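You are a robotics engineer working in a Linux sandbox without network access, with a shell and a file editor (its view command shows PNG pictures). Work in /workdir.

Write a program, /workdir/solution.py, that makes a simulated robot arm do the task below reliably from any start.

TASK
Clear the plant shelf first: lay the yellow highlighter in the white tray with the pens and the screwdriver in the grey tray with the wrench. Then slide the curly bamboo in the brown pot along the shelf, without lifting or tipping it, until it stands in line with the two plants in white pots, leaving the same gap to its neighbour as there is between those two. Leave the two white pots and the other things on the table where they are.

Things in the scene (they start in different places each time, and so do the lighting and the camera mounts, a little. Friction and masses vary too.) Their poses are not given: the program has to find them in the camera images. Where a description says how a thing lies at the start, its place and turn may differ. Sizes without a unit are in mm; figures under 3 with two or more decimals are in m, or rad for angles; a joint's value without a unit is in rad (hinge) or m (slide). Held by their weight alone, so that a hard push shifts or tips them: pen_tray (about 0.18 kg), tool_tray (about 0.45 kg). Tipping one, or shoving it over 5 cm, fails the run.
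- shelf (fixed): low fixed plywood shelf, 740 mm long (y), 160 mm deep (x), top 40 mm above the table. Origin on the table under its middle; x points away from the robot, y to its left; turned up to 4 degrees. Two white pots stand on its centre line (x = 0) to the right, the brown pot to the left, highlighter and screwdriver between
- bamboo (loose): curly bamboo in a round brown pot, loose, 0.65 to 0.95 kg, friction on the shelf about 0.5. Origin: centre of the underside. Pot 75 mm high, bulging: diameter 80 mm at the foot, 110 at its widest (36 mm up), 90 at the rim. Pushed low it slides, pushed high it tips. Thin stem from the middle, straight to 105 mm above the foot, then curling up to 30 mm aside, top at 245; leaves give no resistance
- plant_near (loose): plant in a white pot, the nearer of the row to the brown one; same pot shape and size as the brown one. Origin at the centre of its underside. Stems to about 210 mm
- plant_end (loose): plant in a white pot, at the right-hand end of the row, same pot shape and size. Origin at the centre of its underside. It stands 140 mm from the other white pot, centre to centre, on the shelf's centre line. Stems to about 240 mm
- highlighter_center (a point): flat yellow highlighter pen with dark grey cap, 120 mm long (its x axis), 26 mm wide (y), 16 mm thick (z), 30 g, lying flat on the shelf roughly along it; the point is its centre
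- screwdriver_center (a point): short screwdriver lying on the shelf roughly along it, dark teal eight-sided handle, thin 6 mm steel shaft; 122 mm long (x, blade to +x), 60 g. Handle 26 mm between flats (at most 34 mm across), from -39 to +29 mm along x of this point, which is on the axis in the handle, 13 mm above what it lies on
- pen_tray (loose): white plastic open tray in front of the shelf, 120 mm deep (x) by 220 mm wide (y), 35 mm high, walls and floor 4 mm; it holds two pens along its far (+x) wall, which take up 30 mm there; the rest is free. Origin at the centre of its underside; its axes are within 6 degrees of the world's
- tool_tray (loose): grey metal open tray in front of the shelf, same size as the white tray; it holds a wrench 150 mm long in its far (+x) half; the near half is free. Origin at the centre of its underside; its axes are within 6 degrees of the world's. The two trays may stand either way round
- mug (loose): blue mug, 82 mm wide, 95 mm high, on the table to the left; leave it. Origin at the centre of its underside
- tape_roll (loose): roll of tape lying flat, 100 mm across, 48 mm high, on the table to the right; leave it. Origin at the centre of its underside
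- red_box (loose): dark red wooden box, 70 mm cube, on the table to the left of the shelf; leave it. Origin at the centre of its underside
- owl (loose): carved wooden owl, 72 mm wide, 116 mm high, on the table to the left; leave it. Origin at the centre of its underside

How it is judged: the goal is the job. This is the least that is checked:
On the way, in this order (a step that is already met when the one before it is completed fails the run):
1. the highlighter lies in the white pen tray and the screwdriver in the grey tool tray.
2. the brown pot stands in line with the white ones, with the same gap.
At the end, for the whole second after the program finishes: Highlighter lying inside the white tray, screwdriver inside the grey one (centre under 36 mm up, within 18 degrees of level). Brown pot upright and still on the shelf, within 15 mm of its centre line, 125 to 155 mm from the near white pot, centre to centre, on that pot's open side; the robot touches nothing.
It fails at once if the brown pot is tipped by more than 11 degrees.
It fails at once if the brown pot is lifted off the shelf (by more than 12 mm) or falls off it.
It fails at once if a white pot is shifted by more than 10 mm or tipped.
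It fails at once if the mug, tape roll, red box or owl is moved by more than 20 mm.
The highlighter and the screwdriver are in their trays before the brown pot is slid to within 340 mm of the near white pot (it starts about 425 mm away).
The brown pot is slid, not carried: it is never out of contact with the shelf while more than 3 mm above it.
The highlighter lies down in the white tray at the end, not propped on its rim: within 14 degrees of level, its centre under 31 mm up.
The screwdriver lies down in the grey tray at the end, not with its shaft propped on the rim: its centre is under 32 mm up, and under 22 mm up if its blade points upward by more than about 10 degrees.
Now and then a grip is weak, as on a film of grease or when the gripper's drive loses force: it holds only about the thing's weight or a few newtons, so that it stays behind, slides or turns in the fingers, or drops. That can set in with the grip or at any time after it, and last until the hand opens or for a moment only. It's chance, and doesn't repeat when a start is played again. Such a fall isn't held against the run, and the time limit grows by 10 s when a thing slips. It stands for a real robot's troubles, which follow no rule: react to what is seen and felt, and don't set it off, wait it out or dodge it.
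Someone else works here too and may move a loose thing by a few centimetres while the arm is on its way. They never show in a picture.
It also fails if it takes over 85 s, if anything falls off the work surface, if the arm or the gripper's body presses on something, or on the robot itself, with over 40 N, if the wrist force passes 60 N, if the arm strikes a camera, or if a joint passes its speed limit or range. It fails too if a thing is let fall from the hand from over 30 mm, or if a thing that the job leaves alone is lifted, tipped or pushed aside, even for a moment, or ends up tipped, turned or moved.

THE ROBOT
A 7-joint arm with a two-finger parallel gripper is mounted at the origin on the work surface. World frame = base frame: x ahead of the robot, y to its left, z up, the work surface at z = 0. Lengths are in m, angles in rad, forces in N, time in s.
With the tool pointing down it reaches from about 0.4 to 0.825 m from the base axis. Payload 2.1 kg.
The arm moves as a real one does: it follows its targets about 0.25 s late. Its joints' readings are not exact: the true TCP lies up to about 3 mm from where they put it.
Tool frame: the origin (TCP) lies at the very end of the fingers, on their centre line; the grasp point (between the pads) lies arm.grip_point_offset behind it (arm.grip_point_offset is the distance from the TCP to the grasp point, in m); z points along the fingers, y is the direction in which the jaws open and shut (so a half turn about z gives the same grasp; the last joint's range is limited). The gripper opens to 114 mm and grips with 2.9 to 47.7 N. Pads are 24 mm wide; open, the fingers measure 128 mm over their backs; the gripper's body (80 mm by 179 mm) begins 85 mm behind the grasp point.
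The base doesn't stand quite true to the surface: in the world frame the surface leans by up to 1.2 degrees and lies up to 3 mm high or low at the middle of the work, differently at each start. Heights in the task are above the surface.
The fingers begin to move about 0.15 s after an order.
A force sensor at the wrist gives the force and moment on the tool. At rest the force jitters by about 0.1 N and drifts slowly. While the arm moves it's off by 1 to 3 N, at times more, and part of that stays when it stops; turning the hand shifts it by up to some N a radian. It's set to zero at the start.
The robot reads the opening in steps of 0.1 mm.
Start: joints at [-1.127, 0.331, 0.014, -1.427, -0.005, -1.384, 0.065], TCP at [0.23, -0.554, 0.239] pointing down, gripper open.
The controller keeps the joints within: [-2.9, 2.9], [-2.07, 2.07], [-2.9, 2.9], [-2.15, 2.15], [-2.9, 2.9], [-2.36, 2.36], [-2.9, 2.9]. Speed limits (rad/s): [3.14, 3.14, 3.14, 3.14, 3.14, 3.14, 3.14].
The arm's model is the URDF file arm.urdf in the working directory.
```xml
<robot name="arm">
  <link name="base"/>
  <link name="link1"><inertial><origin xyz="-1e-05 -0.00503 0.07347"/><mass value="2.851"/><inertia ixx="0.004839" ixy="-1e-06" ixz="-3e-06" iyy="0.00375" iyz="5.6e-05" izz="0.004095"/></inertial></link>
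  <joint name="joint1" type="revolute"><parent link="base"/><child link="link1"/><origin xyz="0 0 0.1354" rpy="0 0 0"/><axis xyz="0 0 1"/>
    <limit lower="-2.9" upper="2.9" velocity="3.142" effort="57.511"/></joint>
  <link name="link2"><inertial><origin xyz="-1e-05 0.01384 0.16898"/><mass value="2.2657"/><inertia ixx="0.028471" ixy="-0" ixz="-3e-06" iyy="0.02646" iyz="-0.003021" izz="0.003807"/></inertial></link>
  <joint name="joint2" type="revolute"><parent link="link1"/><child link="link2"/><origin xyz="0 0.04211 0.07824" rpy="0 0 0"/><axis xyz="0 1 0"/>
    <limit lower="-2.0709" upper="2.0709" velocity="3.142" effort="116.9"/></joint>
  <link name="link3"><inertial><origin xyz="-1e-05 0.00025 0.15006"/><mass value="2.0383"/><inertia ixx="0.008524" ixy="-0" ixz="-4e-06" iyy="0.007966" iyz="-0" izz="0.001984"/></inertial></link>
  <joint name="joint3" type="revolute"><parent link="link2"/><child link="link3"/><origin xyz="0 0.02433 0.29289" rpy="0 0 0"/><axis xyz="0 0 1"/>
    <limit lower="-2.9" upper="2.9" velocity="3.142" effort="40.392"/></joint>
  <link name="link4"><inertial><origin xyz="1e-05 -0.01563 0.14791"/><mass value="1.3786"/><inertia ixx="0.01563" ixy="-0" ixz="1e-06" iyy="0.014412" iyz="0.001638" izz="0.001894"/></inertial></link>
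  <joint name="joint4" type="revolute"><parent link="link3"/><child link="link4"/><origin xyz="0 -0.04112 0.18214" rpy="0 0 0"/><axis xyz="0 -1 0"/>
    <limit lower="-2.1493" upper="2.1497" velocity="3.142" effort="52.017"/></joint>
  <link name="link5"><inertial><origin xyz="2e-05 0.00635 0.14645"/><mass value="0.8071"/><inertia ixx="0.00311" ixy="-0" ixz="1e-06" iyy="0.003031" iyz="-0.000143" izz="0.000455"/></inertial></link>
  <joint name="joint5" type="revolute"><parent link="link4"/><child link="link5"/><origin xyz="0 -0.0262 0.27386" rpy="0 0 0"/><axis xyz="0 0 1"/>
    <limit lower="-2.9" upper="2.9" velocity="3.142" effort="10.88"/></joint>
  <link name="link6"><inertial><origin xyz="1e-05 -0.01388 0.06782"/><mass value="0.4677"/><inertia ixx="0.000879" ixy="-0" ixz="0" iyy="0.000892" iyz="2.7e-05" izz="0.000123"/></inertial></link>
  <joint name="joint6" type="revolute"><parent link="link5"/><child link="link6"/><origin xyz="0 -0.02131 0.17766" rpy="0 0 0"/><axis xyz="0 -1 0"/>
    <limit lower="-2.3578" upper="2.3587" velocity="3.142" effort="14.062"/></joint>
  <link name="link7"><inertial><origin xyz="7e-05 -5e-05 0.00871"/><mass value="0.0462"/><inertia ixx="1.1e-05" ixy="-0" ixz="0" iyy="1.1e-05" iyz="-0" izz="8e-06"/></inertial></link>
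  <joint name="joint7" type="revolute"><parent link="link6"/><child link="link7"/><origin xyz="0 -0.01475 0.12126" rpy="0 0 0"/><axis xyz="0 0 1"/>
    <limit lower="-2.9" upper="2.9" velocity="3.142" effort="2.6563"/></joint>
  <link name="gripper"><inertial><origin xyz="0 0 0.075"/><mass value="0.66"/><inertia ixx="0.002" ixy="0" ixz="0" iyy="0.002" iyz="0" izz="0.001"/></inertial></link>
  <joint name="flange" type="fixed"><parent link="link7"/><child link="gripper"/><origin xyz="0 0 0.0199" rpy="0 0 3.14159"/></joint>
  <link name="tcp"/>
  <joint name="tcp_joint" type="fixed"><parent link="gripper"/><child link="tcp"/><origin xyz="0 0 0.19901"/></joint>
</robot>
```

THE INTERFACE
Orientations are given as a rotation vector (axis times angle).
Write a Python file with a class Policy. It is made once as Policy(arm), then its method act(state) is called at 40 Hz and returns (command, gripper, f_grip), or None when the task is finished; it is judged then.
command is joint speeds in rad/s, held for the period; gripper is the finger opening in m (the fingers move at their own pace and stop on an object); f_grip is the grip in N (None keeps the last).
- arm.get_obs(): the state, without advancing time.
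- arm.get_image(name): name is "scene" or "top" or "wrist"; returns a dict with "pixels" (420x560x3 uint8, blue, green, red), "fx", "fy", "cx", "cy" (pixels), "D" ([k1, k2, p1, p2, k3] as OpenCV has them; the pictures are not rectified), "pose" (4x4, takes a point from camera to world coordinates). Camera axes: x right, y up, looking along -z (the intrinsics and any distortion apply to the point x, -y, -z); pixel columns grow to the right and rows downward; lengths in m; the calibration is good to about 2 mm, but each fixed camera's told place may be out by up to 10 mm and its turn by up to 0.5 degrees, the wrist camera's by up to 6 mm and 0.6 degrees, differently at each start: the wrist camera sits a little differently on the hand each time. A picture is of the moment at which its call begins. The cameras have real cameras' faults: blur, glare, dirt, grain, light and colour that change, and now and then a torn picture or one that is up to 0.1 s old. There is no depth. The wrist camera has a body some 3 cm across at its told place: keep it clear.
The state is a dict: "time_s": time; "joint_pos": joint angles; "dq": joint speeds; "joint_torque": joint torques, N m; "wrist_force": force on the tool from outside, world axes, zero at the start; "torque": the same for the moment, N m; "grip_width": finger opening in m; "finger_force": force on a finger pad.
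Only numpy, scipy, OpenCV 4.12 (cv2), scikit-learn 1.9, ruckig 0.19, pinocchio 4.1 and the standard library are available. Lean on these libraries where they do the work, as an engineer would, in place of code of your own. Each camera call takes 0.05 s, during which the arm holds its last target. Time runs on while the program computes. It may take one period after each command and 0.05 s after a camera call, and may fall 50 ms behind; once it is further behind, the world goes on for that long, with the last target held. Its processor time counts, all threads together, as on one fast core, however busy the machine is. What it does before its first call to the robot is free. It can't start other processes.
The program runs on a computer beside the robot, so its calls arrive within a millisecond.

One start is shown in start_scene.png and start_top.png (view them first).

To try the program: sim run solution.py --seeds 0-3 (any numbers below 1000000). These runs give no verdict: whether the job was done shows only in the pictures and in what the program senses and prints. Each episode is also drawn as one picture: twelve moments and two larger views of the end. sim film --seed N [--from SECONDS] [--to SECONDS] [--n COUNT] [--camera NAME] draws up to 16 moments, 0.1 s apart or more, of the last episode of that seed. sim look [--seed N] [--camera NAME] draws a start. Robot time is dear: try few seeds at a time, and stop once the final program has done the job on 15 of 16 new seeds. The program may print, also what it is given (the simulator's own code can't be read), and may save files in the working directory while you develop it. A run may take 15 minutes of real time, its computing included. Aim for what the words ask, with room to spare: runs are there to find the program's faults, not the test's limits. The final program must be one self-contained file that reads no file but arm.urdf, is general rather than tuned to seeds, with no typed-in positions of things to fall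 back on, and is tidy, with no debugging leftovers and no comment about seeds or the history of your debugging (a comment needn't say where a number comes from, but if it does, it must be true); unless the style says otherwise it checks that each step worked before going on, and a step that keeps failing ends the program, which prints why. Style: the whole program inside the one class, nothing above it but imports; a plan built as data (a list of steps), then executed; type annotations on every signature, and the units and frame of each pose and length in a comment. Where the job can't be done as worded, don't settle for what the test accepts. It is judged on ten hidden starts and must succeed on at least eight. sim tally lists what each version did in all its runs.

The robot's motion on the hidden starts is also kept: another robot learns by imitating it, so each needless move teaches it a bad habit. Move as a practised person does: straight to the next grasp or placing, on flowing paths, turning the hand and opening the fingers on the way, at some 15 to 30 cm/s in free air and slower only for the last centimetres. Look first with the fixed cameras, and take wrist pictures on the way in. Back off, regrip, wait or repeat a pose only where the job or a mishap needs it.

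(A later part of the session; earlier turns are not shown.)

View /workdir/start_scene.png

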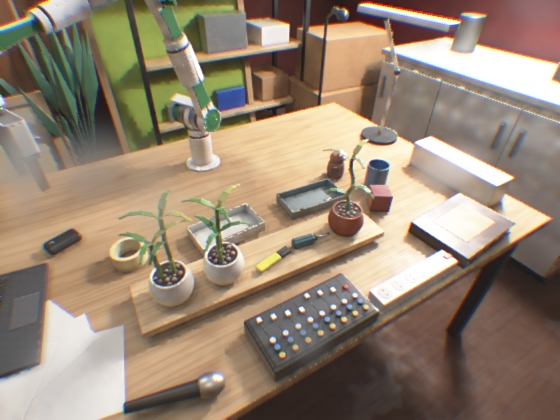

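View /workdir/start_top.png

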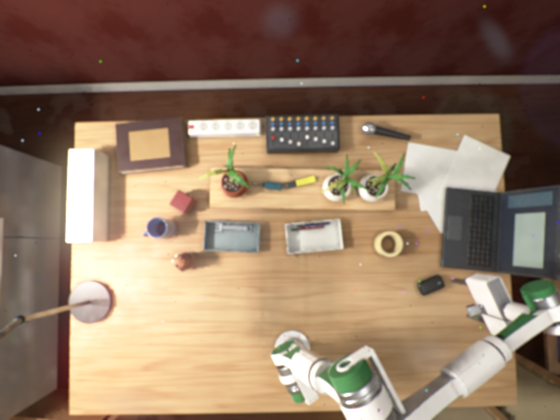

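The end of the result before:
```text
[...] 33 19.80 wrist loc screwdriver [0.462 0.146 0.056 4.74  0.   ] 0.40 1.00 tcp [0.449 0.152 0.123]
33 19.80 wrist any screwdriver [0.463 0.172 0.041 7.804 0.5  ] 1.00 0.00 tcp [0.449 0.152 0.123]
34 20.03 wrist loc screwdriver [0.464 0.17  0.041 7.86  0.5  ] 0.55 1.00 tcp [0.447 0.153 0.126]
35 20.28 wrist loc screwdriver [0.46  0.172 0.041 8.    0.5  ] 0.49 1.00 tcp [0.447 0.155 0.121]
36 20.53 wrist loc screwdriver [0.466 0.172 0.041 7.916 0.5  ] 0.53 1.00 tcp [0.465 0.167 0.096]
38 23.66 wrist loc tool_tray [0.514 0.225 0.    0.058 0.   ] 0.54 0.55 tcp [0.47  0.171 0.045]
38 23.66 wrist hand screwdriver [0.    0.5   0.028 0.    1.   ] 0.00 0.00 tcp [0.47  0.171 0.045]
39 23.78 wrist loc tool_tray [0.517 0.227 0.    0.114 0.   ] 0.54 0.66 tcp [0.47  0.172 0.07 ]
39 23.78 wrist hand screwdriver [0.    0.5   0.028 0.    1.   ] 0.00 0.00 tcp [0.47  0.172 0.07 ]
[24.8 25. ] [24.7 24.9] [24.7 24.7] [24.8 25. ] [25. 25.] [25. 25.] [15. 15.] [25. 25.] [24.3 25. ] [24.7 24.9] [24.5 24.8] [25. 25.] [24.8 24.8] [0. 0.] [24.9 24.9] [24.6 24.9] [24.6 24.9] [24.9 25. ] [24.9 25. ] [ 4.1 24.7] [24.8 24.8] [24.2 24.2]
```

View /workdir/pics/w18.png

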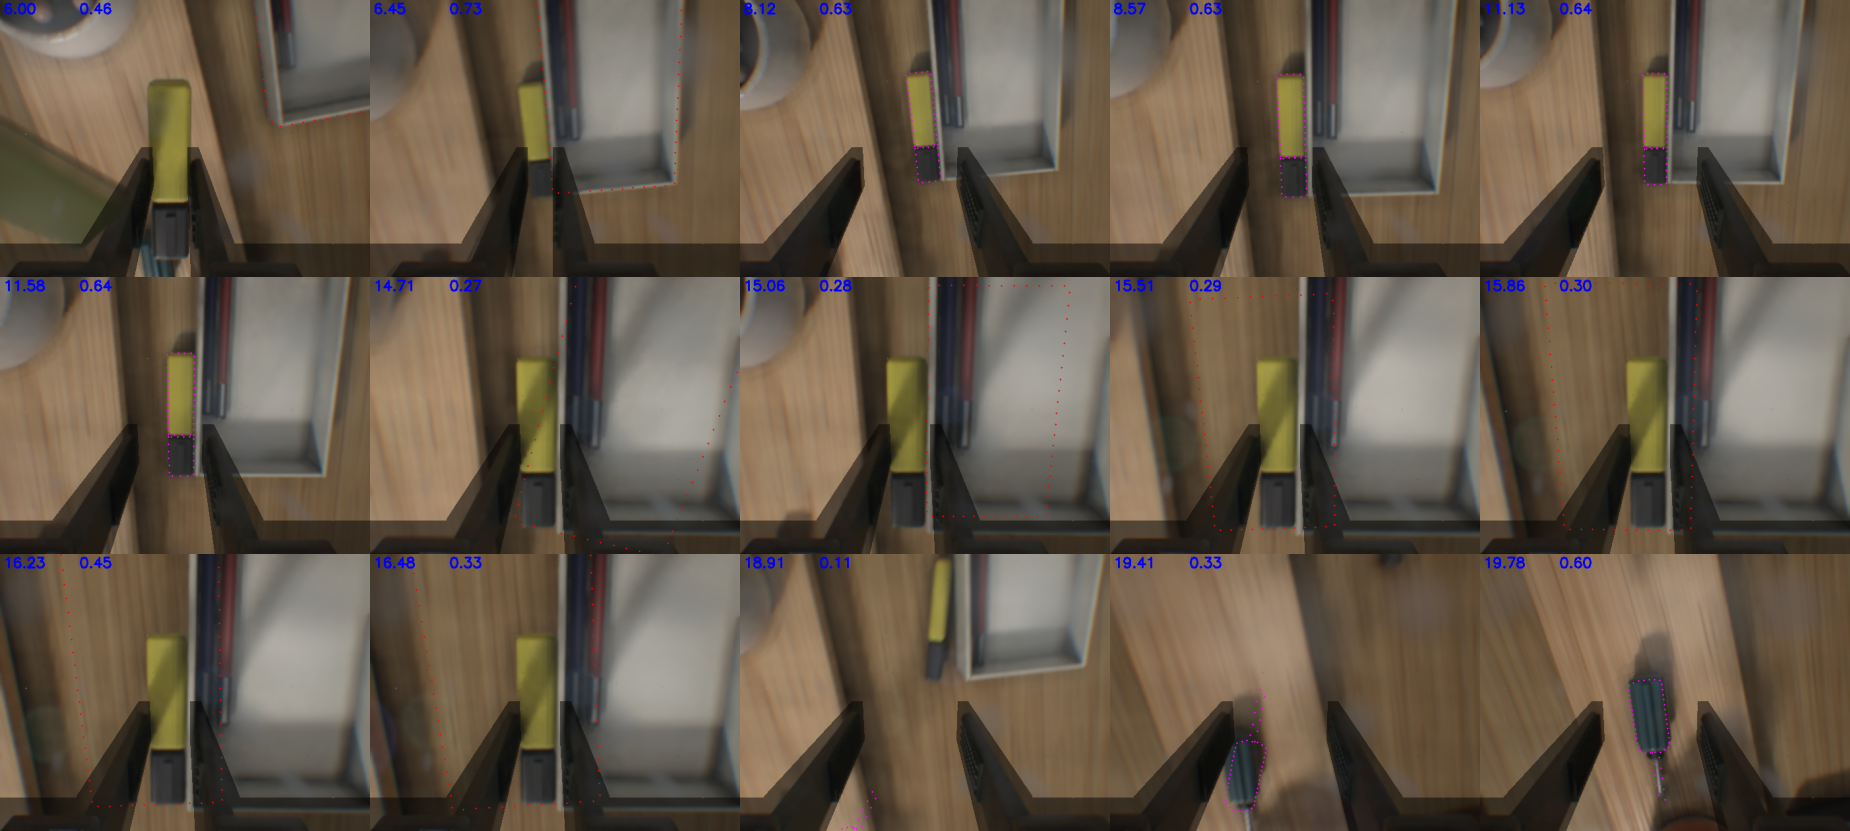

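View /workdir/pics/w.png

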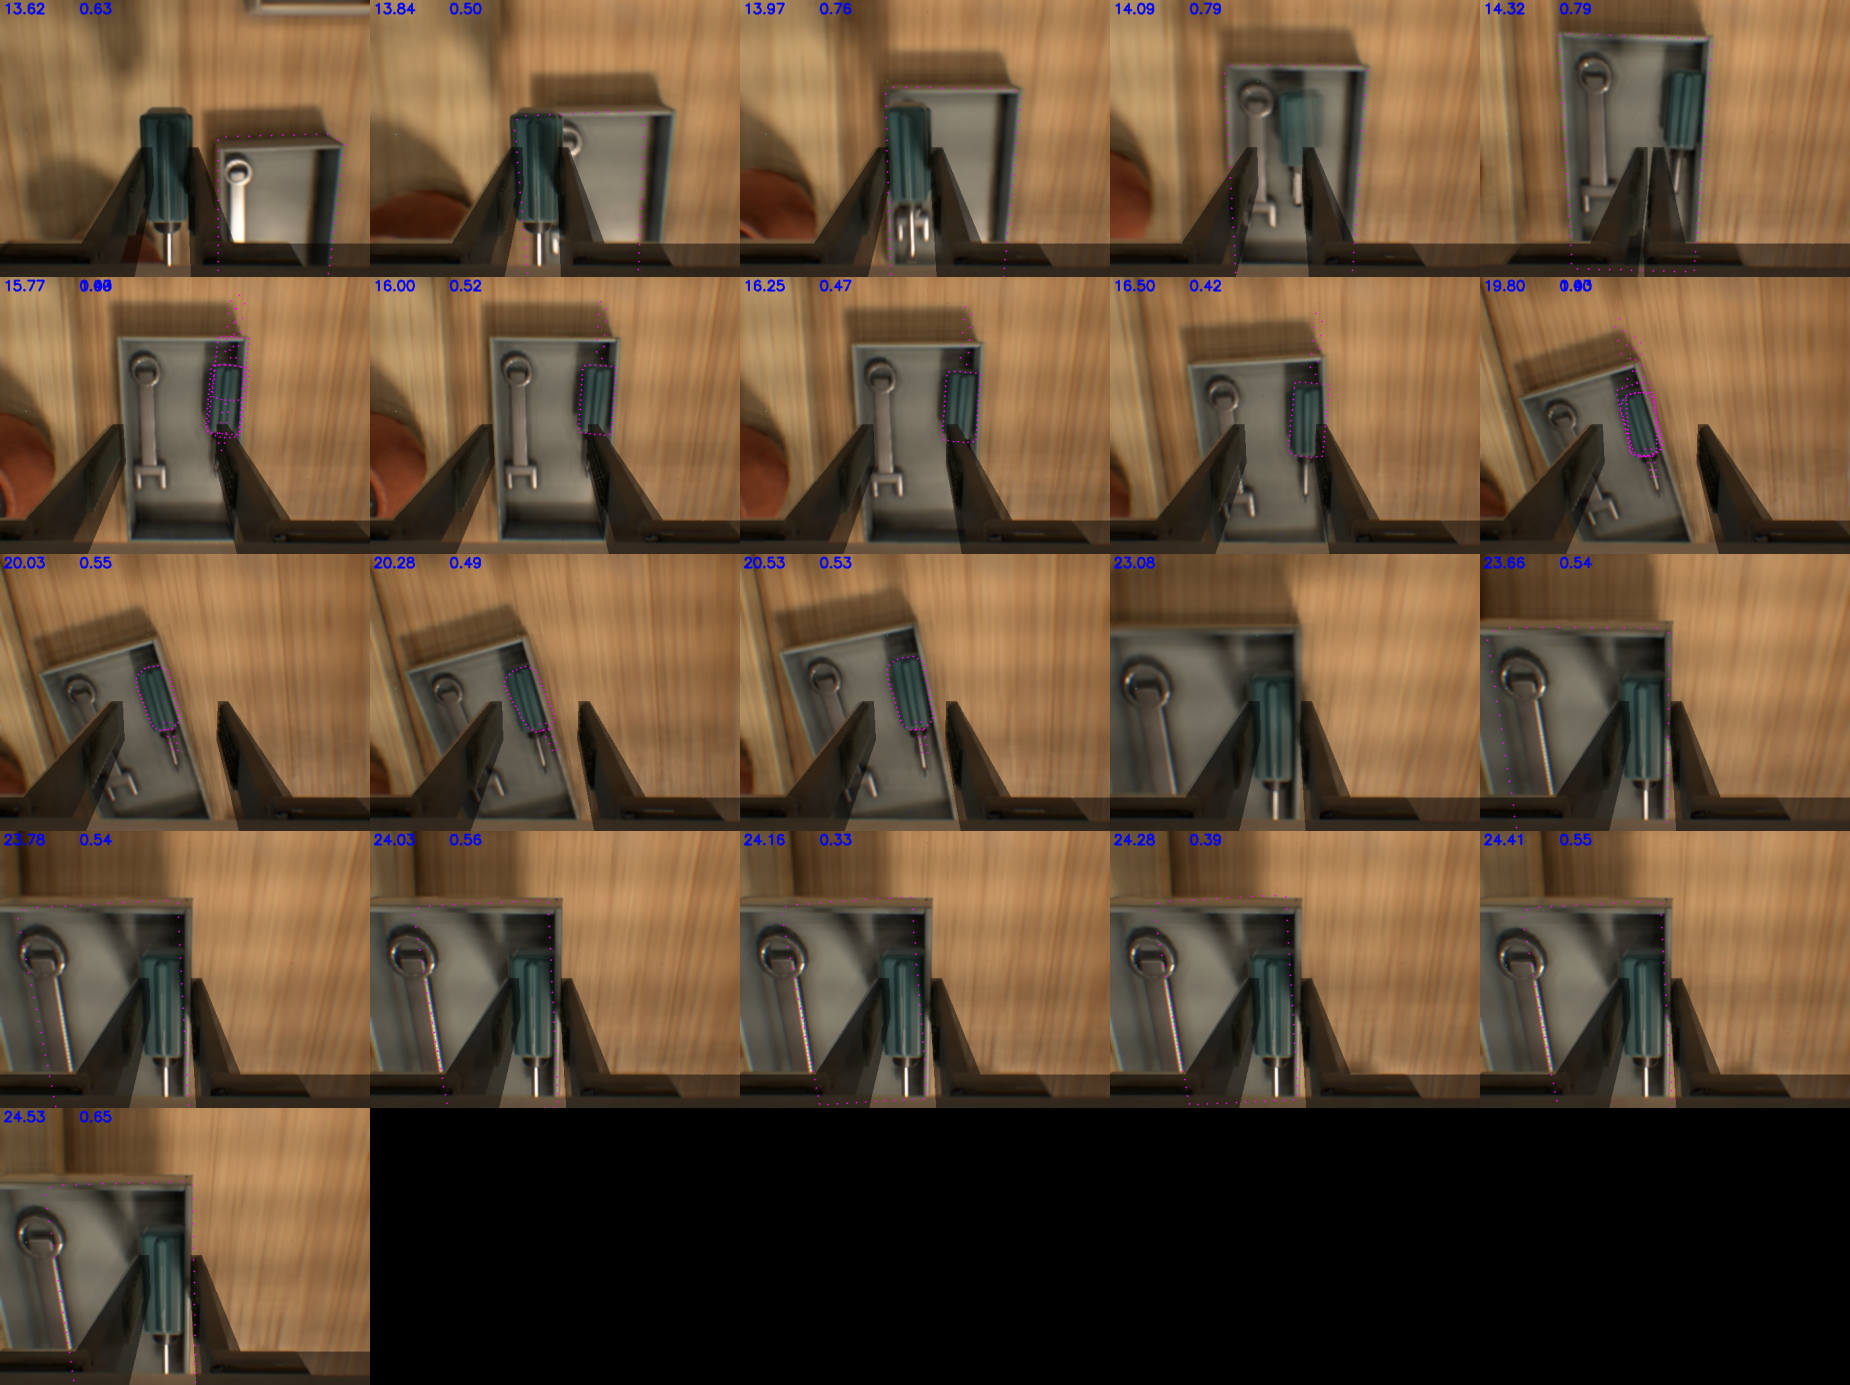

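```bash
cd /workdir; python - <<'E'
import pickle,glob,numpy as np
x=[]
for f in sorted(glob.glob('data/r_*'))[1:13]:
    R=pickle.load(open(f,'rb'));x+=[(m[3],m[4]) for m in R['M'] if 'tray' in m[1] and R['V'][m[0]]['cam']=='wrist' and m[4]>=.45]
print(np.sort(np.array(x)[:,0])[:12].round(2),len(x))
from ed import edit
s=open('solution.py').read()
def span(a,b): return s[s.index(a):s.index(b)]
edit([
(span('    def find_stray','    # ---------------------------------------------------------------- geometry'),'''    def find_stray(self, item: str, view: View) -> bool:
        """Looks for an item at any yaw: flat on the shelf, flat below it, or propped across an edge."""
        here, fits = view.tcp[:2, 3], []
        for floor in (self.TRAY_WALL / 2, self.SHELF_TOP):
            guess = np.r_[here, self.table(here) + floor + self.AXIS_HEIGHT[item], 0, 0]
            rough = self.match(view, item, self.turned(guess, np.arange(24) * np.pi / 12), (0.18, 0.18), 0.004)
            self.blade_evidence = 0.0
            flat = self.orient(view, item, self.locate(view, item, rough.pose, 0.009))
            beyond_edge = self.off_shelf(flat.pose[:2]) * (1 if floor == self.SHELF_TOP else -1)
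            if beyond_edge < 0.008:
                fits.append(flat)
            ray = (flat.pose[:3] - view.eye) / (flat.pose[2] - view.eye[2])
            guesses = [flat.pose + np.r_[(self.table(here) + height - flat.pose[2]) * ray, 0, pitch]
                       for height, pitch in product((0.030, 0.022, 0.038, 0.046), np.linspace(-0.5, 0.5, 5))]
            propped = self.match(view, item, guesses, (0.009, 0.009), 0.001)
            if self.spans_edge(item, propped.pose):
                propped.score -= 0.02
                fits.append(propped)
        best = max(fits, key=lambda fit: fit.score, default=None)
        if best is None or best.score < self.MIN_SCORE or best.seen < 0.6:
            return False
        self.poses[item], self.sighted[item] = best.pose, self.state["time_s"]
        return True

'''),
(span('    def off_shelf','    def clearance'),'''    def from_scene(self, xy: np.ndarray) -> np.ndarray:
        """World x and y of a point on the shelf, from where the scene camera has it."""
        return xy + np.median(list(self.scene_errors.values()), axis=0)

    def off_shelf(self, points: np.ndarray) -> np.ndarray:
        """Distance of world x and y points from the shelf's nearer long edge; negative over the shelf."""
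        near = self.scene_xy["plant_near"]
        along = (near - self.scene_xy["plant_end"]) / self.POT_SPACING
        return np.abs((points - self.from_scene(near)) @ [along[1], -along[0]]) - self.SHELF_DEPTH / 2

    def off_tray(self, tray: str, points: np.ndarray) -> np.ndarray:
        """Distance of world x and y points from the middle of a tray's walls; negative inside."""
        return (np.abs(self.in_tray(tray, points)) - (self.TRAY_SIZE[:2] - self.TRAY_WALL) / 2).max(axis=-1)

    def axis_points(self, item: str, pose: np.ndarray) -> np.ndarray:
        """World x and y of points along an item, from end to end."""
        return pose[:2] + np.outer(np.linspace(*self.ENDS[item], 7), self.heading(pose[3])) * np.cos(pose[4])

    def spans_edge(self, item: str, pose: np.ndarray) -> bool:
        """Whether an item at this pose reaches over a tray's wall or the shelf's edge."""
        axis = self.axis_points(item, pose)
        edges = [self.off_shelf(axis), *(self.off_tray(tray, axis) for tray in self.TRAY_OF.values())]
        return any(off.min() < 0.002 and off.max() > -0.002 for off in edges)

    def is_stowed(self, item: str) -> bool:
        """Whether an item lies on its tray's free floor, inside the walls from end to end."""
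        tray, pose = self.TRAY_OF[item], self.poses[item]
        inside = self.off_tray(tray, self.axis_points(item, pose)).max() < 0
        return bool(inside and abs(pose[4]) < 0.2 and self.in_tray(tray, pose[:2])[0] < self.FREE_UP_TO[tray])

'''),
(span('    def grasp(','    def laying'),'''    def finger_room(self, centre: np.ndarray, yaw: float) -> tuple[float, list[float]]:
        """The least clearance (m) of fingers coming down around a world x and y, and each one's best gap (m)."""
        gaps, across, back = np.linspace(0.016, self.OPEN / 2, 10), self.heading(yaw), self.heading(yaw + np.pi / 2)
        rooms = []
        for side in (1, -1):
            corners = [side * thick * across + wide * back
                       for thick, wide in product((0, 0.008), (-self.PAD_HALF, self.PAD_HALF))]
            tips = centre + side * gaps[:, None, None] * across + np.array(corners)
            walls = [np.sign(self.off_tray(tray, centre)) * self.off_tray(tray, tips) - self.TRAY_WALL / 2
                     for tray in self.TRAY_OF.values()]
            if self.off_shelf(centre) > 0:
                walls.append(self.off_shelf(tips))
            rooms.append(np.minimum(np.min(walls, axis=(0, 2)), gaps - self.ITEM_WIDTH / 2))
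        return min(room.max() for room in rooms), [gaps[room.argmax()] for room in rooms]

    def grasp(self, item: str) -> tuple[np.ndarray, float, float]:
        """A hand pose with the fingertips beside an item's underside, the opening (m) and their clearance (m)."""
        pose = self.poses[item]
        least_yaw = max(-np.pi / 2, np.arctan2(pose[1], pose[0]) - 1.2)  # keeps the last joint in range
        yaw = least_yaw + (pose[3] - np.pi / 2 - least_yaw) % np.pi
        places = [(*self.finger_room(pose[:2] + shift * self.heading(pose[3]), yaw), shift)
                  for shift in ((0, -0.012, 0.012, -0.024) if item in self.strayed else (0,))]
        room, gaps, shift = max(places, key=lambda place: min(place[0], 1.5 * self.TIGHT))
        xy = pose[:2] + shift * self.heading(pose[3]) + self.heading(yaw) * (gaps[0] - gaps[1]) / 2
        hand = np.r_[xy, pose[2] - shift * np.sin(pose[4]) - self.AXIS_HEIGHT[item], yaw, 0]
        options = [hand + [0, 0, self.PAD_HALF * abs(np.sin(lean)), 0, lean]
                   for lean in sorted(np.linspace(-0.35, 0.35, 15), key=abs)]
        return max(options, key=lambda option: min(self.clearance(option), 0.022)), sum(gaps), room

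'''),
(span('    def search(','    def lay('),'''    def look_from(self, hand: np.ndarray, item: str) -> Generator[Command, None, bool]:
        """Goes to a hand pose and looks for a stray item, and at the trays; says whether it was found."""
        yield from self.skirt_plants(hand)
        yield from self.move(lambda: hand, self.FREE_SPEED)
        yield from self.arrive(0.004)
        view = self.look("wrist")
        for tray in self.TRAY_OF.values():
            self.track(tray, view)
        return self.find_stray(item, view)

    def search(self, item: str) -> Motion:
        """Finds an item that got away: from just above where it was lost, if need be from higher up."""
        self.opening = self.WIDE
        self.strayed.add(item)
        yield from self.withdraw(self.CARRY, 0.04)
        last, tray = self.poses[item][:2], self.poses[self.TRAY_OF[item]][:2]
        stations = [np.r_[last, self.CARRY, self.planned()[3:]]]
        stations += [np.r_[last + shift * (tray - last) / np.hypot(*(tray - last)), self.LOOKOUT, 0, 0]
                     for shift in (0, 0.12, -0.06)]
        for station in stations:
            if (yield from self.look_from(station, item)):
                # Walls hide and mislead from the side, so anything below the shelf is judged from above it.
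                above = self.grasp(item)[0]
                above[2] = self.table(above) + self.CARRY - 0.02
                if self.off_shelf(above[:2]) < -0.015 or (yield from self.look_from(above, item)):
                    self.lost.discard(item)
                    return
        raise self.Mishap(f"the {item} is nowhere in sight")

    def draw_clear(self, item: str) -> Motion:
        """Draws an item away from a wall under the shut fingertips, to make room for a finger."""
        hand, _, room = self.grasp(item)
        centre, across = self.poses[item][:2], self.heading(hand[3])
        pull = max(np.linspace(-0.03, 0.03, 31), key=lambda way: min(
            self.finger_room(centre + way * across, hand[3])[0], 0.012) - 0.01 * abs(way)
            - self.spans_edge(item, np.r_[centre + way * across / 2, hand[2], hand[3], 0] * 0 + self.poses[item]
                              + np.r_[way * across, 0, 0, 0]))
        if abs(pull) < 0.004 or self.poses[item][4] != 0:
            return
        top = hand + np.r_[centre + np.sign(pull) * 0.002 * across - hand[:2], 2 * self.AXIS_HEIGHT[item], 0, 0]
        self.opening = 0.0
        self.lost.add(item)
        yield from self.move(lambda: np.r_[top[:2], self.planned()[2], top[3:]], self.FREE_SPEED, 0.002)
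        yield from self.wait(lambda: self.state["grip_width"] < 0.03, 1.0)
        yield from self.move(lambda: np.r_[top[:2], self.table(top) + self.SHELF_TOP + 0.006, top[3:]],
                             self.DESCENT_SPEED, 0.004)
        unloaded = np.median([past["wrist_force"][2] for past in self.history])
        if (yield from self.touch(top, 0.0)):
            goal = self.planned() + np.r_[1.2 * pull * across, 0, 0, 0]
            deadline = self.state["time_s"] + 2.5
            while np.hypot(*(goal - self.actual())[:2]) > 0.003 and self.state["time_s"] < deadline:
                goal[2] += 0.001 * (self.state["wrist_force"][2] - unloaded - self.DRAW_FORCE) * self.PERIOD
                yield from self.advance(goal, 1.5 * self.TOUCH_SPEED, sink=self.TOUCH_SPEED)
        yield from self.search(item)

    def pick(self, item: str) -> Motion:
        if item in self.lost:
            yield from self.search(item)
            if not self.is_stowed(item) and self.grasp(item)[2] < self.TIGHT:
                yield from self.draw_clear(item)
        if self.hold or self.is_stowed(item):
            return
        hand, self.opening, room = self.grasp(item)
        self.lost.add(item)  # until it is in the fingers
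        if room < 0 and self.poses[item][4] == 0:
            raise self.Mishap(f"there is no room for a finger beside the {item}")

        def watch() -> None:
            nonlocal hand
            self.track(item, self.look("wrist"))
            hand, self.opening, _ = self.grasp(item)

        def is_gripped() -> bool:
            """Among walls the width must be exact, as a little more means that a wall is pinched too."""
            width = self.state["grip_width"]
            widths = (self.ITEM_WIDTH, 2 * self.AXIS_HEIGHT[item])
            return (width > self.history[-2]["grip_width"] - 0.0005
                    and min(abs(width - own) for own in widths) < (0.0022 if among_walls else 0.006))

        among_walls = self.off_shelf(hand[:2]) > -0.015 and item in self.strayed
        slow_zone = max(self.SLOW_ZONE, among_walls * (self.table(hand) + self.SHELF_TOP + 0.004 - hand[2]))
        yield from self.approach(item, lambda: hand.copy(), slow_zone, watch)
        felt = yield from self.touch(hand, self.EASE_OFF)
        if self.actual()[2] > hand[2] + 0.018:
            raise self.Mishap(f"a finger landed on something beside the {item}")
        level = self.poses[item][2]  # m, world height of its centre
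        if felt and item not in self.strayed:
            level = self.actual()[2] - self.PAD_HALF * abs(np.sin(hand[4])) + self.AXIS_HEIGHT[item]
            self.note_touch(self.actual())
        opened, self.opening, self.grip = self.opening, 0.0, self.GRIP
        yield from self.wait(is_gripped, 1.0)
        if not is_gripped():
            width, self.opening = self.state["grip_width"], opened
            yield from self.wait(lambda: self.state["grip_width"] > min(width + 0.008, opened - 0.001), 0.6)
            raise self.Mishap(f"the fingers closed to {width * 1000:.0f} mm, which is not the {item}'s width")
        self.lost.discard(item)
        self.take_hold(item, hand[4], level - self.actual()[2])

'''),
('def touch(self, contact: np.ndarray) -> Generator[Command, None, bool]:\n        """Sinks until something is felt, or to a little below a hand pose; says whether it was felt."""',
 'def touch(self, contact: np.ndarray, ease: float) -> Generator[Command, None, bool]:\n        """Sinks to a little below a hand pose, or until it feels something and eases off `ease` (m); says if so."""'),
('heights[-1] + 0.003, goal','heights[-1] + ease, goal'),
('self.touch(flat)','self.touch(flat, self.EASE_OFF)'),
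('    SWUNG =','    EASE_OFF = 0.003  # m, rise of the target that ends a touch\n    TIGHT = 0.004  # m, least clearance for a finger beside a wall\n    SWUNG ='),
('TOUCH_FORCE, BUMP_FORCE = 3.0, 30.0','TOUCH_FORCE, DRAW_FORCE, BUMP_FORCE = 3.0, 4.0, 30.0'),
('    AXIS_HEIGHT =','    ITEM_WIDTH = 0.026  # m, of either item\n    AXIS_HEIGHT ='),
('TRIES = 4','TRIES = 5'),
('found.pose[:2] + np.median(list(self.scene_errors.values()), axis=0)','self.from_scene(found.pose[:2])'),
('''        gripped = (0.0, self.poses[item][4])
''','''        gripped = ((self.poses[item] - self.planned())[:2] @ self.heading(self.planned()[3] + np.pi / 2),
                   self.poses[item][4])
'''),
('''[::-1], -20, 20)
''','''[::-1], -20, 20)
            # The jaws centre the item, so its sideways offset is the camera's own.
            self.camera_shift -= self.hold.offset[0] / view.matrix[0, 0] * np.linalg.norm(view.tcp[:3, 3] - view.eye)
            self.hold.offset[0] = 0.0
'''),
('''        if camera == "wrist":
''','''        if camera == "wrist":
            view.eye = view.eye + self.camera_shift * view.axes[0]
'''),
('''        self.blade_evidence = 0.03''','''        self.camera_shift = 0.0  # m, the wrist camera's place to the right of its told one
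        self.blade_evidence = 0.03'''),
('''        if found.seen < (0.7 if name in self.TRAY_OF else 0.45) or found.score < self.MIN_SCORE:
''','''        least_seen, least_score = (0.7, self.MIN_SCORE) if name in self.TRAY_OF else (0.45, 1.3 * self.MIN_SCORE)
        if found.seen < least_seen or found.score < least_score:
'''),
(span('''        yaws = [side + turn''','    def find_trays'),'''        for name, height in self.AXIS_HEIGHT.items():
            ways = [self.candidates(views, name, area, self.SHELF_TOP + height, way + np.linspace(-0.45, 0.45, 7), 1)[0]
                    for way in (np.pi / 2, -np.pi / 2)]
            self.settle_on(views, name, max(ways, key=lambda way: sum(
                self.locate(view, name, way.pose, 0.021).score for view in views)))

'''),
])
s=open('solution.py').read()
edit([(span('        pull = max(','        if abs(pull)'),'''
        def gain(way: float) -> float:
            """Room for the fingers after a pull (m, across the item) that stays on this side of every wall."""
            stages = [self.poses[item] + np.r_[part * way * across, 0, 0, 0] for part in np.linspace(0.1, 1, 10)]
            if any(self.spans_edge(item, pose) for pose in stages):
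                return -np.inf
            return min(self.finger_room(stages[-1][:2], hand[3])[0], 0.012) - 0.01 * abs(way)

        pull = max(np.linspace(-0.03, 0.03, 15), key=gain)
'''),('if abs(pull) < 0.004 or self.poses[item][4] != 0:','if gain(pull) < room + 0.002:')])
E
python t10.py; python t1.py | grep -E "FAIL|screw| t " | cut -c1-64 | paste - -;(cat solution.py dbg.txt; echo "SALT=1;WHEN=(0.7,1.45)"; cat slip.txt) > devslip.py; sim run devslip.py --seeds 15-18 | tee r3.txt | grep -v drawn; python ends.py r3.txt
```

View /workdir/pics/e.png

```text
[0.4  0.42 0.44 0.45 0.48 0.48 0.49 0.51 0.51 0.52 0.53 0.53] 109
  screwdriver  0.49 0.52 0.51 [0.652 0.019 1.68 ] [-0.022  0.003	  t 0.27 [(np.float64(0.142), np.float64(0.014)), (np.float64(0.
  screwdriver  0.47 0.29 0.64 [ 0.637 -0.086  1.627] [-0.013 -0.	  t 0.25 [(np.float64(0.14), np.float64(0.014)), (np.float64(0.1
  screwdriver  0.51 0.41 0.57 [ 0.618 -0.001  1.9  ] [-0.001  0.	  t 0.27 [(np.float64(0.1381), np.float64(-0.036)), (np.float64(
  screwdriver  0.52 0.53 0.57 [ 0.615 -0.084  1.706] [ 0.018 -0.	  t 0.27 [(np.float64(0.1373), np.float64(-0.066)), (np.float64(
  screwdriver  0.54 0.44 0.58 [ 0.664 -0.096  1.309] [-0.002  0.	  t 0.26 [(np.float64(0.1421), np.float64(0.042)), (np.float64(0
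  screwdriver  0.59 0.53 0.60 [0.644 0.047 1.283] [ 0.003 -0.002	  t 0.24 [(np.float64(0.139), np.float64(0.014)), (np.float64(0.
  screwdriver  0.55 0.46 0.64 [0.641 0.017 1.608] [0.001 0.005 0	  t 0.25 [(np.float64(0.141), np.float64(0.0)), (np.float64(0.13
  screwdriver  0.57 0.52 0.63 [0.614 0.06  1.282] [-0.008  0.014	  t 0.26 [(np.float64(0.14), np.float64(0.014)), (np.float64(0.1
  screwdriver  0.57 0.49 0.68 [0.611 0.04  1.477] [ 0.019 -0.004	  t 0.29 [(np.float64(0.137), np.float64(-0.022)), (np.float64(0
  screwdriver  0.52 0.56 0.52 [0.629 0.045 1.738] [-0.012 -0.002	  t 0.26 [(np.float64(0.1391), np.float64(-0.029)), (np.float64(
  screwdriver  0.55 0.55 0.55 [ 0.606 -0.121  1.801] [ 0.006 -0.	  t 0.28 [(np.float64(0.139), np.float64(0.022)), (np.float64(0.
  screwdriver  0.57 0.54 0.63 [0.584 0.098 1.827] [0.002 0.007 0	  t 0.25 [(np.float64(0.138), np.float64(0.022)), (np.float64(0.
seed 15: ran (40.74 s, 0.77 s of it while the program computed)
  peaks (forces smoothed over 0.04 s; joint_speed as a share of its limit): {'wrist_N': 14.64, 'joint_speed': 0.33}
  printed:
    drop highlighter at 6.57 after 0.8
    7.2 s: could not lay the highlighter in the pen_tray: the highlighter slipped out of the fingers.
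    drop screwdriver at 19.6 after 1.25
    20.2 s: could not lay the screwdriver in the tool_tray: the screwdriver slipped out of the fingers.
    The bamboo stands 3.5 mm from its place.
    The shelf is cleared and the bamboo is in line.
    data/r_1799226291.107_21482.pkl
seed 16: ran (37.83 s, 0.7 s of it while the program computed)
  peaks (forces smoothed over 0.04 s; joint_speed as a share of its limit): {'wrist_N': 16.1, 'joint_speed': 0.33}
  printed:
    drop highlighter at 5.99 after 0.72
    6.6 s: could not lay the highlighter in the pen_tray: the highlighter slipped out of the fingers.
    drop screwdriver at 18.7 after 1.1
    19.3 s: could not lay the screwdriver in the tool_tray: the screwdriver slipped out of the fingers.
    flip 20.65 [ 0.514 -0.08   0.055  7.798  0.   ]
    The bamboo stands 1.9 mm from its place.
    The shelf is cleared and the bamboo is in line.
    data/r_1799226291.129_21485.pkl
seed 17: ran (25.72 s, 0.85 s of it while the program computed)
  peaks (forces smoothed over 0.04 s; joint_speed as a share of its limit): {'wrist_N': 6.88, 'joint_speed': 0.34}
  printed:
    drop highlighter at 6.81 after 1.34
    7.4 s: could not lay the highlighter in the pen_tray: the highlighter slipped out of the fingers.
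    drop screwdriver at 14.56 after 1.19
    15.2 s: could not lay the screwdriver in the tool_tray: the screwdriver slipped out of the fingers.
    The bamboo stands 0.8 mm from its place.
    The shelf is cleared and the bamboo is in line.
    data/r_1799226273.710_21481.pkl
seed 18: ran (53.23 s, 1.48 s of it while the program computed)
  peaks (forces smoothed over 0.04 s; joint_speed as a share of its limit): {'wrist_N': 15.79, 'joint_speed': 0.31}
  printed:
    drop highlighter at 5.99 after 0.84
    6.6 s: could not lay the highlighter in the pen_tray: the highlighter slipped out of the fingers.
    14.8 s: could not pick up the highlighter: there is no room for a finger beside the highlighter.
    drop screwdriver at 34.34 after 1.12
    34.9 s: could not lay the screwdriver in the tool_tray: the screwdriver slipped out of the fingers.
    The bamboo stands 2.2 mm from its place.
    The shelf is cleared and the bamboo is in line.
    data/r_1799226316.242_21483.pkl
4 run
Traceback (most recent call last):
  File "/workdir/t10.py", line 5, in <module>
    print(P.find_stray(n,V(R,i)),P.poses[n],P.is_stowed(n),time.process_time()-t)
          ~~~~~~~~~~~~^^^^^^^^^^
  File "/workdir/solution.py", line 441, in find_stray
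    beyond_edge = self.off_shelf(flat.pose[:2]) * (1 if floor == self.SHELF_TOP else -1)
                  ~~~~~~~~~~~~~~^^^^^^^^^^^^^^^
  File "/workdir/solution.py", line 511, in off_shelf
    near = self.scene_xy["plant_near"]
           ~~~~~~~~~~~~~^^^^^^^^^^^^^^
KeyError: 'plant_near'
```

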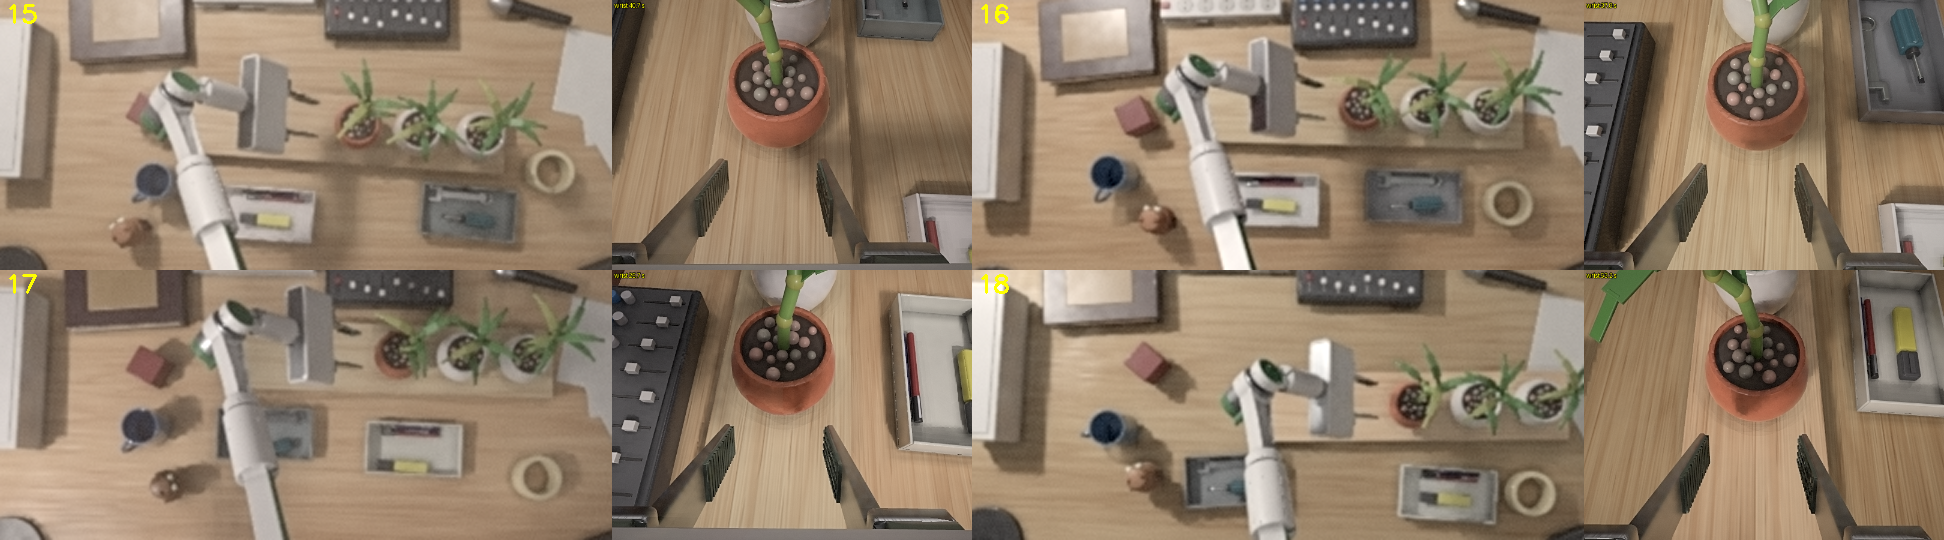

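```bash
cd /workdir; F=data/r_1799226316.242_21483.pkl; python an.py $F m | grep any | cut -c1-100; python - <<'E'
import pickle,numpy as np
np.set_printoptions(precision=4,suppress=True,linewidth=170)
L=pickle.load(open('data/r_1799226316.242_21483.pkl','rb'))['L']
for l in [l for l in L if 'draw_clear/advance' in l['where'] or 'draw_clear/touch' in l['where']][::6]: print(round(l['st']['time_s'],2),l['where'][-14:],l['plan'][:3],l['act'][:3],l['st']['wrist_force'].round(1),l['st']['grip_width'])
E
cat > swing.txt <<'E'

Dbg = Policy
class Policy(Dbg):
    t0=None; shifted=()
    def grasp(s,item):
        h,o,r=super().grasp(item)
        if item not in s.strayed: h[:2]+=SHIFT[item]*s.heading(s.poses[item][3])
        return h,o,r
    def take_hold(s,*a):
        super().take_hold(*a)
        if a[0] not in s.strayed: s.t0=s.state['time_s']+.55
    def act(s,st):
        r=super().act(st)
        if r is not None and s.t0 is not None and s.t0<=st['time_s']<s.t0+.6: r=(r[0],r[1],2.9)
        return r
E
cat > moved.txt <<'E'

Dbg = Policy
class Policy(Dbg):
    def survey(s):
        yield from super().survey()
        g=np.random.default_rng(int(abs(s.poses['bamboo'][1])*1e6))
        for n in ('highlighter','screwdriver','pen_tray','tool_tray','bamboo'):
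            d=.045*s.heading(g.uniform(0,6.3));s.poses[n][:2]+=d;s.scene_xy[n]=s.scene_xy[n]+d
            if n!='bamboo': s.poses[n][3]+=g.uniform(-.2,.2)
E
(cat solution.py dbg.txt; echo "SHIFT=dict(highlighter=-.035,screwdriver=-.028)"; cat swing.txt) > devswing.py; sim run devswing.py --seeds 19-20 | tee r4.txt | grep -v drawn; python summ.py r4.txt
cat solution.py dbg.txt moved.txt > devmoved.py;  sim run devmoved.py --seeds 21-23 | tee r5.txt | grep -v drawn; python summ.py r5.txt; cat r4.txt r5.txt > r45.txt; python ends.py r45.txt
```

View /workdir/pics/e.png

```text
15 7.87 wrist any highlighter [ 0.423 -0.21   0.012  1.459  0.   ] 1.00 0.00 tcp [ 0.424 -0.216  0.1
16 8.62 wrist any highlighter [ 0.423 -0.21   0.012  1.459  0.   ] 1.00 0.00 tcp [ 0.429 -0.201  0.1
17 14.09 wrist any highlighter [ 0.429 -0.211  0.012  1.459  0.   ] 1.00 0.00 tcp [ 0.427 -0.21   0.
18 14.82 wrist any highlighter [ 0.429 -0.211  0.012  1.459  0.   ] 1.00 0.00 tcp [ 0.431 -0.2    0.
19 15.57 wrist any highlighter [ 0.429 -0.211  0.012  1.459  0.   ] 1.00 0.00 tcp [ 0.429 -0.209  0.
20 16.33 wrist any highlighter [ 0.429 -0.211  0.012  1.459  0.   ] 1.00 0.00 tcp [ 0.433 -0.201  0.
21 21.72 wrist any highlighter [ 0.435 -0.213  0.012  1.431  0.   ] 1.00 0.00 tcp [ 0.432 -0.21   0.
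22 22.49 wrist any highlighter [ 0.435 -0.212  0.012  1.421  0.   ] 1.00 0.00 tcp [ 0.437 -0.202  0.
40 36.77 wrist any screwdriver [ 0.402 -0.01   0.018  1.721  0.   ] 1.00 0.00 tcp [ 0.43  -0.001  0.
41 37.74 wrist any screwdriver [ 0.402 -0.01   0.018  1.721  0.   ] 1.00 0.00 tcp [ 0.405 -0.009  0.
10.09 /touch/advance [ 0.4251 -0.2101  0.0501] [ 0.4268 -0.2099  0.0812] [0.7 0.6 0.3] 0.000488
10.24 /touch/advance [ 0.425  -0.2103  0.0498] [ 0.4256 -0.21    0.0631] [ 0.6  0.4 -0.4] 0.000488
10.39 /touch/advance [ 0.425  -0.2103  0.0508] [ 0.4251 -0.2102  0.0543] [0.  0.5 0. ] 0.000488
10.54 /touch/advance [ 0.425  -0.2103  0.0473] [ 0.4252 -0.2104  0.0521] [ 0.5  0.7 -0. ] 0.000488
10.69 /touch/advance [ 0.425  -0.2103  0.0437] [ 0.4253 -0.2102  0.0495] [0.5 0.6 0.1] 0.000488
10.84 /touch/advance [ 0.425  -0.2103  0.0401] [ 0.4252 -0.2102  0.0463] [0.4 0.7 0.2] 0.000488
10.99 /touch/advance [ 0.425  -0.2103  0.0365] [ 0.4251 -0.2101  0.0428] [ 0.5 -0.1 -0.5] 0.000488
11.14 /touch/advance [ 0.425  -0.2103  0.0329] [ 0.4251 -0.2101  0.0392] [ 0.6  0.2 -0.1] 0.000488
11.29 /touch/advance [ 0.425  -0.2103  0.0293] [ 0.4251 -0.2101  0.0356] [0.5 0.1 0.2] 0.000488
11.44 /touch/advance [ 0.425  -0.2103  0.0257] [ 0.4251 -0.2101  0.032 ] [0.3 0.4 0.3] 0.000488
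11.59 /touch/advance [ 0.425  -0.2103  0.0221] [ 0.4251 -0.2102  0.0284] [0.4 0.5 0.5] 0.000488
11.74 /touch/advance [ 0.425  -0.2103  0.0185] [ 0.4251 -0.2102  0.0248] [ 0.7  0.7 -0.3] 0.000488
11.89 /touch/advance [ 0.425  -0.2103  0.0149] [ 0.4251 -0.2102  0.0212] [ 0.1  0.5 -0.2] 0.000488
12.04 /touch/advance [ 0.425  -0.2103  0.0113] [ 0.4251 -0.2102  0.0176] [ 0.4  0.1 -0. ] 0.000488
12.19 _clear/advance [ 0.4254 -0.2107  0.0158] [ 0.425  -0.2102  0.0155] [ 0.9  1.1 13. ] 0.000488
12.34 _clear/advance [ 0.4303 -0.212   0.017 ] [ 0.425  -0.2102  0.0155] [0.4 0.8 9.9] 0.000488
12.49 _clear/advance [ 0.4357 -0.212   0.0174] [ 0.4251 -0.2102  0.0157] [0.1 0.7 4. ] 0.000488
12.64 _clear/advance [ 0.4401 -0.212   0.0171] [ 0.429  -0.2114  0.0158] [-0.1  0.3  0.2] 0.000488
12.79 _clear/advance [ 0.4403 -0.212   0.0165] [ 0.4364 -0.2125  0.0162] [ 0.3 -0.2 -0.4] 0.000488
17.94 /touch/advance [ 0.431  -0.2114  0.0492] [ 0.4317 -0.2109  0.0655] [ 0.5  0.2 -0.3] 0.000488
18.09 /touch/advance [ 0.431  -0.2114  0.0512] [ 0.4311 -0.2111  0.0551] [0.6 0.1 0.2] 0.000488
18.24 /touch/advance [ 0.431  -0.2114  0.0479] [ 0.4313 -0.2114  0.0524] [ 0.3 -0.1  0.1] 0.000488
18.39 /touch/advance [ 0.431  -0.2114  0.0443] [ 0.4313 -0.2114  0.05  ] [ 0.5  0.2 -0. ] 0.000488
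18.54 /touch/advance [ 0.431  -0.2114  0.0407] [ 0.4312 -0.2114  0.0469] [0.4 0.  0.1] 0.000488
18.69 /touch/advance [ 0.431  -0.2114  0.0371] [ 0.4311 -0.2113  0.0434] [ 0.8 -0.3 -0.3] 0.000488
18.84 /touch/advance [ 0.431  -0.2114  0.0335] [ 0.4311 -0.2113  0.0398] [ 0.5  0.3 -0.4] 0.000488
18.99 /touch/advance [ 0.431  -0.2114  0.0299] [ 0.4311 -0.2113  0.0362] [0.4 0.5 0. ] 0.000488
19.14 /touch/advance [ 0.431  -0.2114  0.0263] [ 0.4311 -0.2113  0.0326] [0.7 0.  0. ] 0.000488
19.29 /touch/advance [ 0.431  -0.2114  0.0227] [ 0.4311 -0.2113  0.029 ] [ 1.3  0.  -0.4] 0.000488
19.44 /touch/advance [ 0.431  -0.2114  0.0191] [ 0.4311 -0.2113  0.0254] [ 0.5 -0.1  0.2] 0.000488
19.59 /touch/advance [ 0.431  -0.2114  0.0155] [ 0.4311 -0.2113  0.0218] [ 0.7  0.  -0.5] 0.000488
19.74 /touch/advance [ 0.431  -0.2114  0.0119] [ 0.4311 -0.2113  0.0182] [ 0.6 -0.  -0.2] 0.000488
19.89 _clear/advance [ 0.4314 -0.2118  0.0163] [ 0.431  -0.2113  0.016 ] [ 0.6  1.2 11.4] 0.000488
20.04 _clear/advance [ 0.4363 -0.2126  0.0174] [ 0.4311 -0.2113  0.016 ] [ 0.8  1.3 10.2] 0.000488
20.19 _clear/advance [ 0.441  -0.2126  0.0179] [ 0.4311 -0.2114  0.0162] [0.8 0.9 4.2] 0.000488
20.34 _clear/advance [ 0.4412 -0.2126  0.0177] [ 0.4343 -0.2126  0.0164] [ 0.7 -0.2  1.1] 0.000488
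20.49 _clear/advance [ 0.4412 -0.2126  0.0171] [ 0.438  -0.2127  0.0167] [ 0.2  0.6 -0. ] 0.000488
seed 19: ran (25.02 s, 0.23 s of it while the program computed)
  peaks (forces smoothed over 0.04 s; joint_speed as a share of its limit): {'wrist_N': 12.86, 'joint_speed': 0.31}
  printed:
    The bamboo stands 3.4 mm from its place.
    The shelf is cleared and the bamboo is in line.
    data/r_1799226383.069_5063.pkl
seed 20: ran (24.39 s, 0.22 s of it while the program computed)
  peaks (forces smoothed over 0.04 s; joint_speed as a share of its limit): {'wrist_N': 13.84, 'joint_speed': 0.32}
  printed:
    The bamboo stands 1.9 mm from its place.
    The shelf is cleared and the bamboo is in line.
    data/r_1799226381.916_5064.pkl
2 run
3.069_5063.pkl {'plan': array([9., 7.]), 'scre': array([12.,  2.]), 'tool': array([16., -1.]), 'high': array([15., -4.]), 'pen_': array([18., -2.])} pot [0. 0.] swing [] [0.52, 0.65]
1.916_5064.pkl {'plan': array([ 3., -4.]), 'scre': array([ 8., 16.]), 'tool': array([3., 1.]), 'high': array([-1.,  6.]), 'pen_': array([-5.,  6.])} pot [0. 0.] swing [] [0.54, 0.65]
seed 21: ran (28.17 s, 0.24 s of it while the program computed)
  peaks (forces smoothed over 0.04 s; joint_speed as a share of its limit): {'wrist_N': 16.65, 'joint_speed': 0.34}
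  printed:
    18.8 s: could not slide the bamboo into the row: the scene camera does not show the bamboo.
    18.8 s: could not slide the bamboo into the row: the scene camera does not show the bamboo.
    26.5 s: could not slide the bamboo into the row: the scene camera does not show the bamboo.
    26.6 s: could not slide the bamboo into the row: the scene camera does not show the bamboo.
    26.6 s: could not slide the bamboo into the row: the scene camera does not show the bamboo.
    Giving up after 5 tries to slide the bamboo into the row.
    data/r_1799226436.774_12394.pkl
seed 22: ran (25.45 s, 0.3 s of it while the program computed)
  peaks (forces smoothed over 0.04 s; joint_speed as a share of its limit): {'wrist_N': 12.37, 'joint_speed': 0.38}
  printed:
    The bamboo stands 3.5 mm from its place.
    The shelf is cleared and the bamboo is in line.
    data/r_1799226436.595_12395.pkl
seed 23: ran (26.19 s, 0.29 s of it while the program computed)
  peaks (forces smoothed over 0.04 s; joint_speed as a share of its limit): {'wrist_N': 44.62, 'joint_speed': 0.33}
  printed:
    19.7 s: could not slide the bamboo into the row: the hand ran into something.
    20.9 s: could not slide the bamboo into the row: the hand ran into something.
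    22.1 s: could not slide the bamboo into the row: the hand ran into something.
    23.4 s: could not slide the bamboo into the row: the hand ran into something.
    24.7 s: could not slide the bamboo into the row: the hand ran into something.
    Giving up after 5 tries to slide the bamboo into the row.
    data/r_1799226433.316_12397.pkl
3 run
.774_12394.pkl {'plan': array([10.,  5.]), 'scre': array([-39.,   3.]), 'tool': array([-28., -27.]), 'high': array([-30.,  23.]), 'pen_': array([-31.,   2.])} pot [-8. 97.] swing [] [0.59, 0.73]
.595_12395.pkl {'plan': array([ 1., -6.]), 'scre': array([61., 17.]), 'tool': array([  2., -52.]), 'high': array([-1., 43.]), 'pen_': array([52., 26.])} pot [-0.  1.] swing [] [0.53, 0.54]
.316_12397.pkl {'plan': array([ 5., -8.]), 'scre': array([  1., -45.]), 'tool': array([ 39., -43.]), 'high': array([23., 42.]), 'pen_': array([ 34., -32.])} pot [ 1. -1.] swing [] [0.48, 0.68]
```

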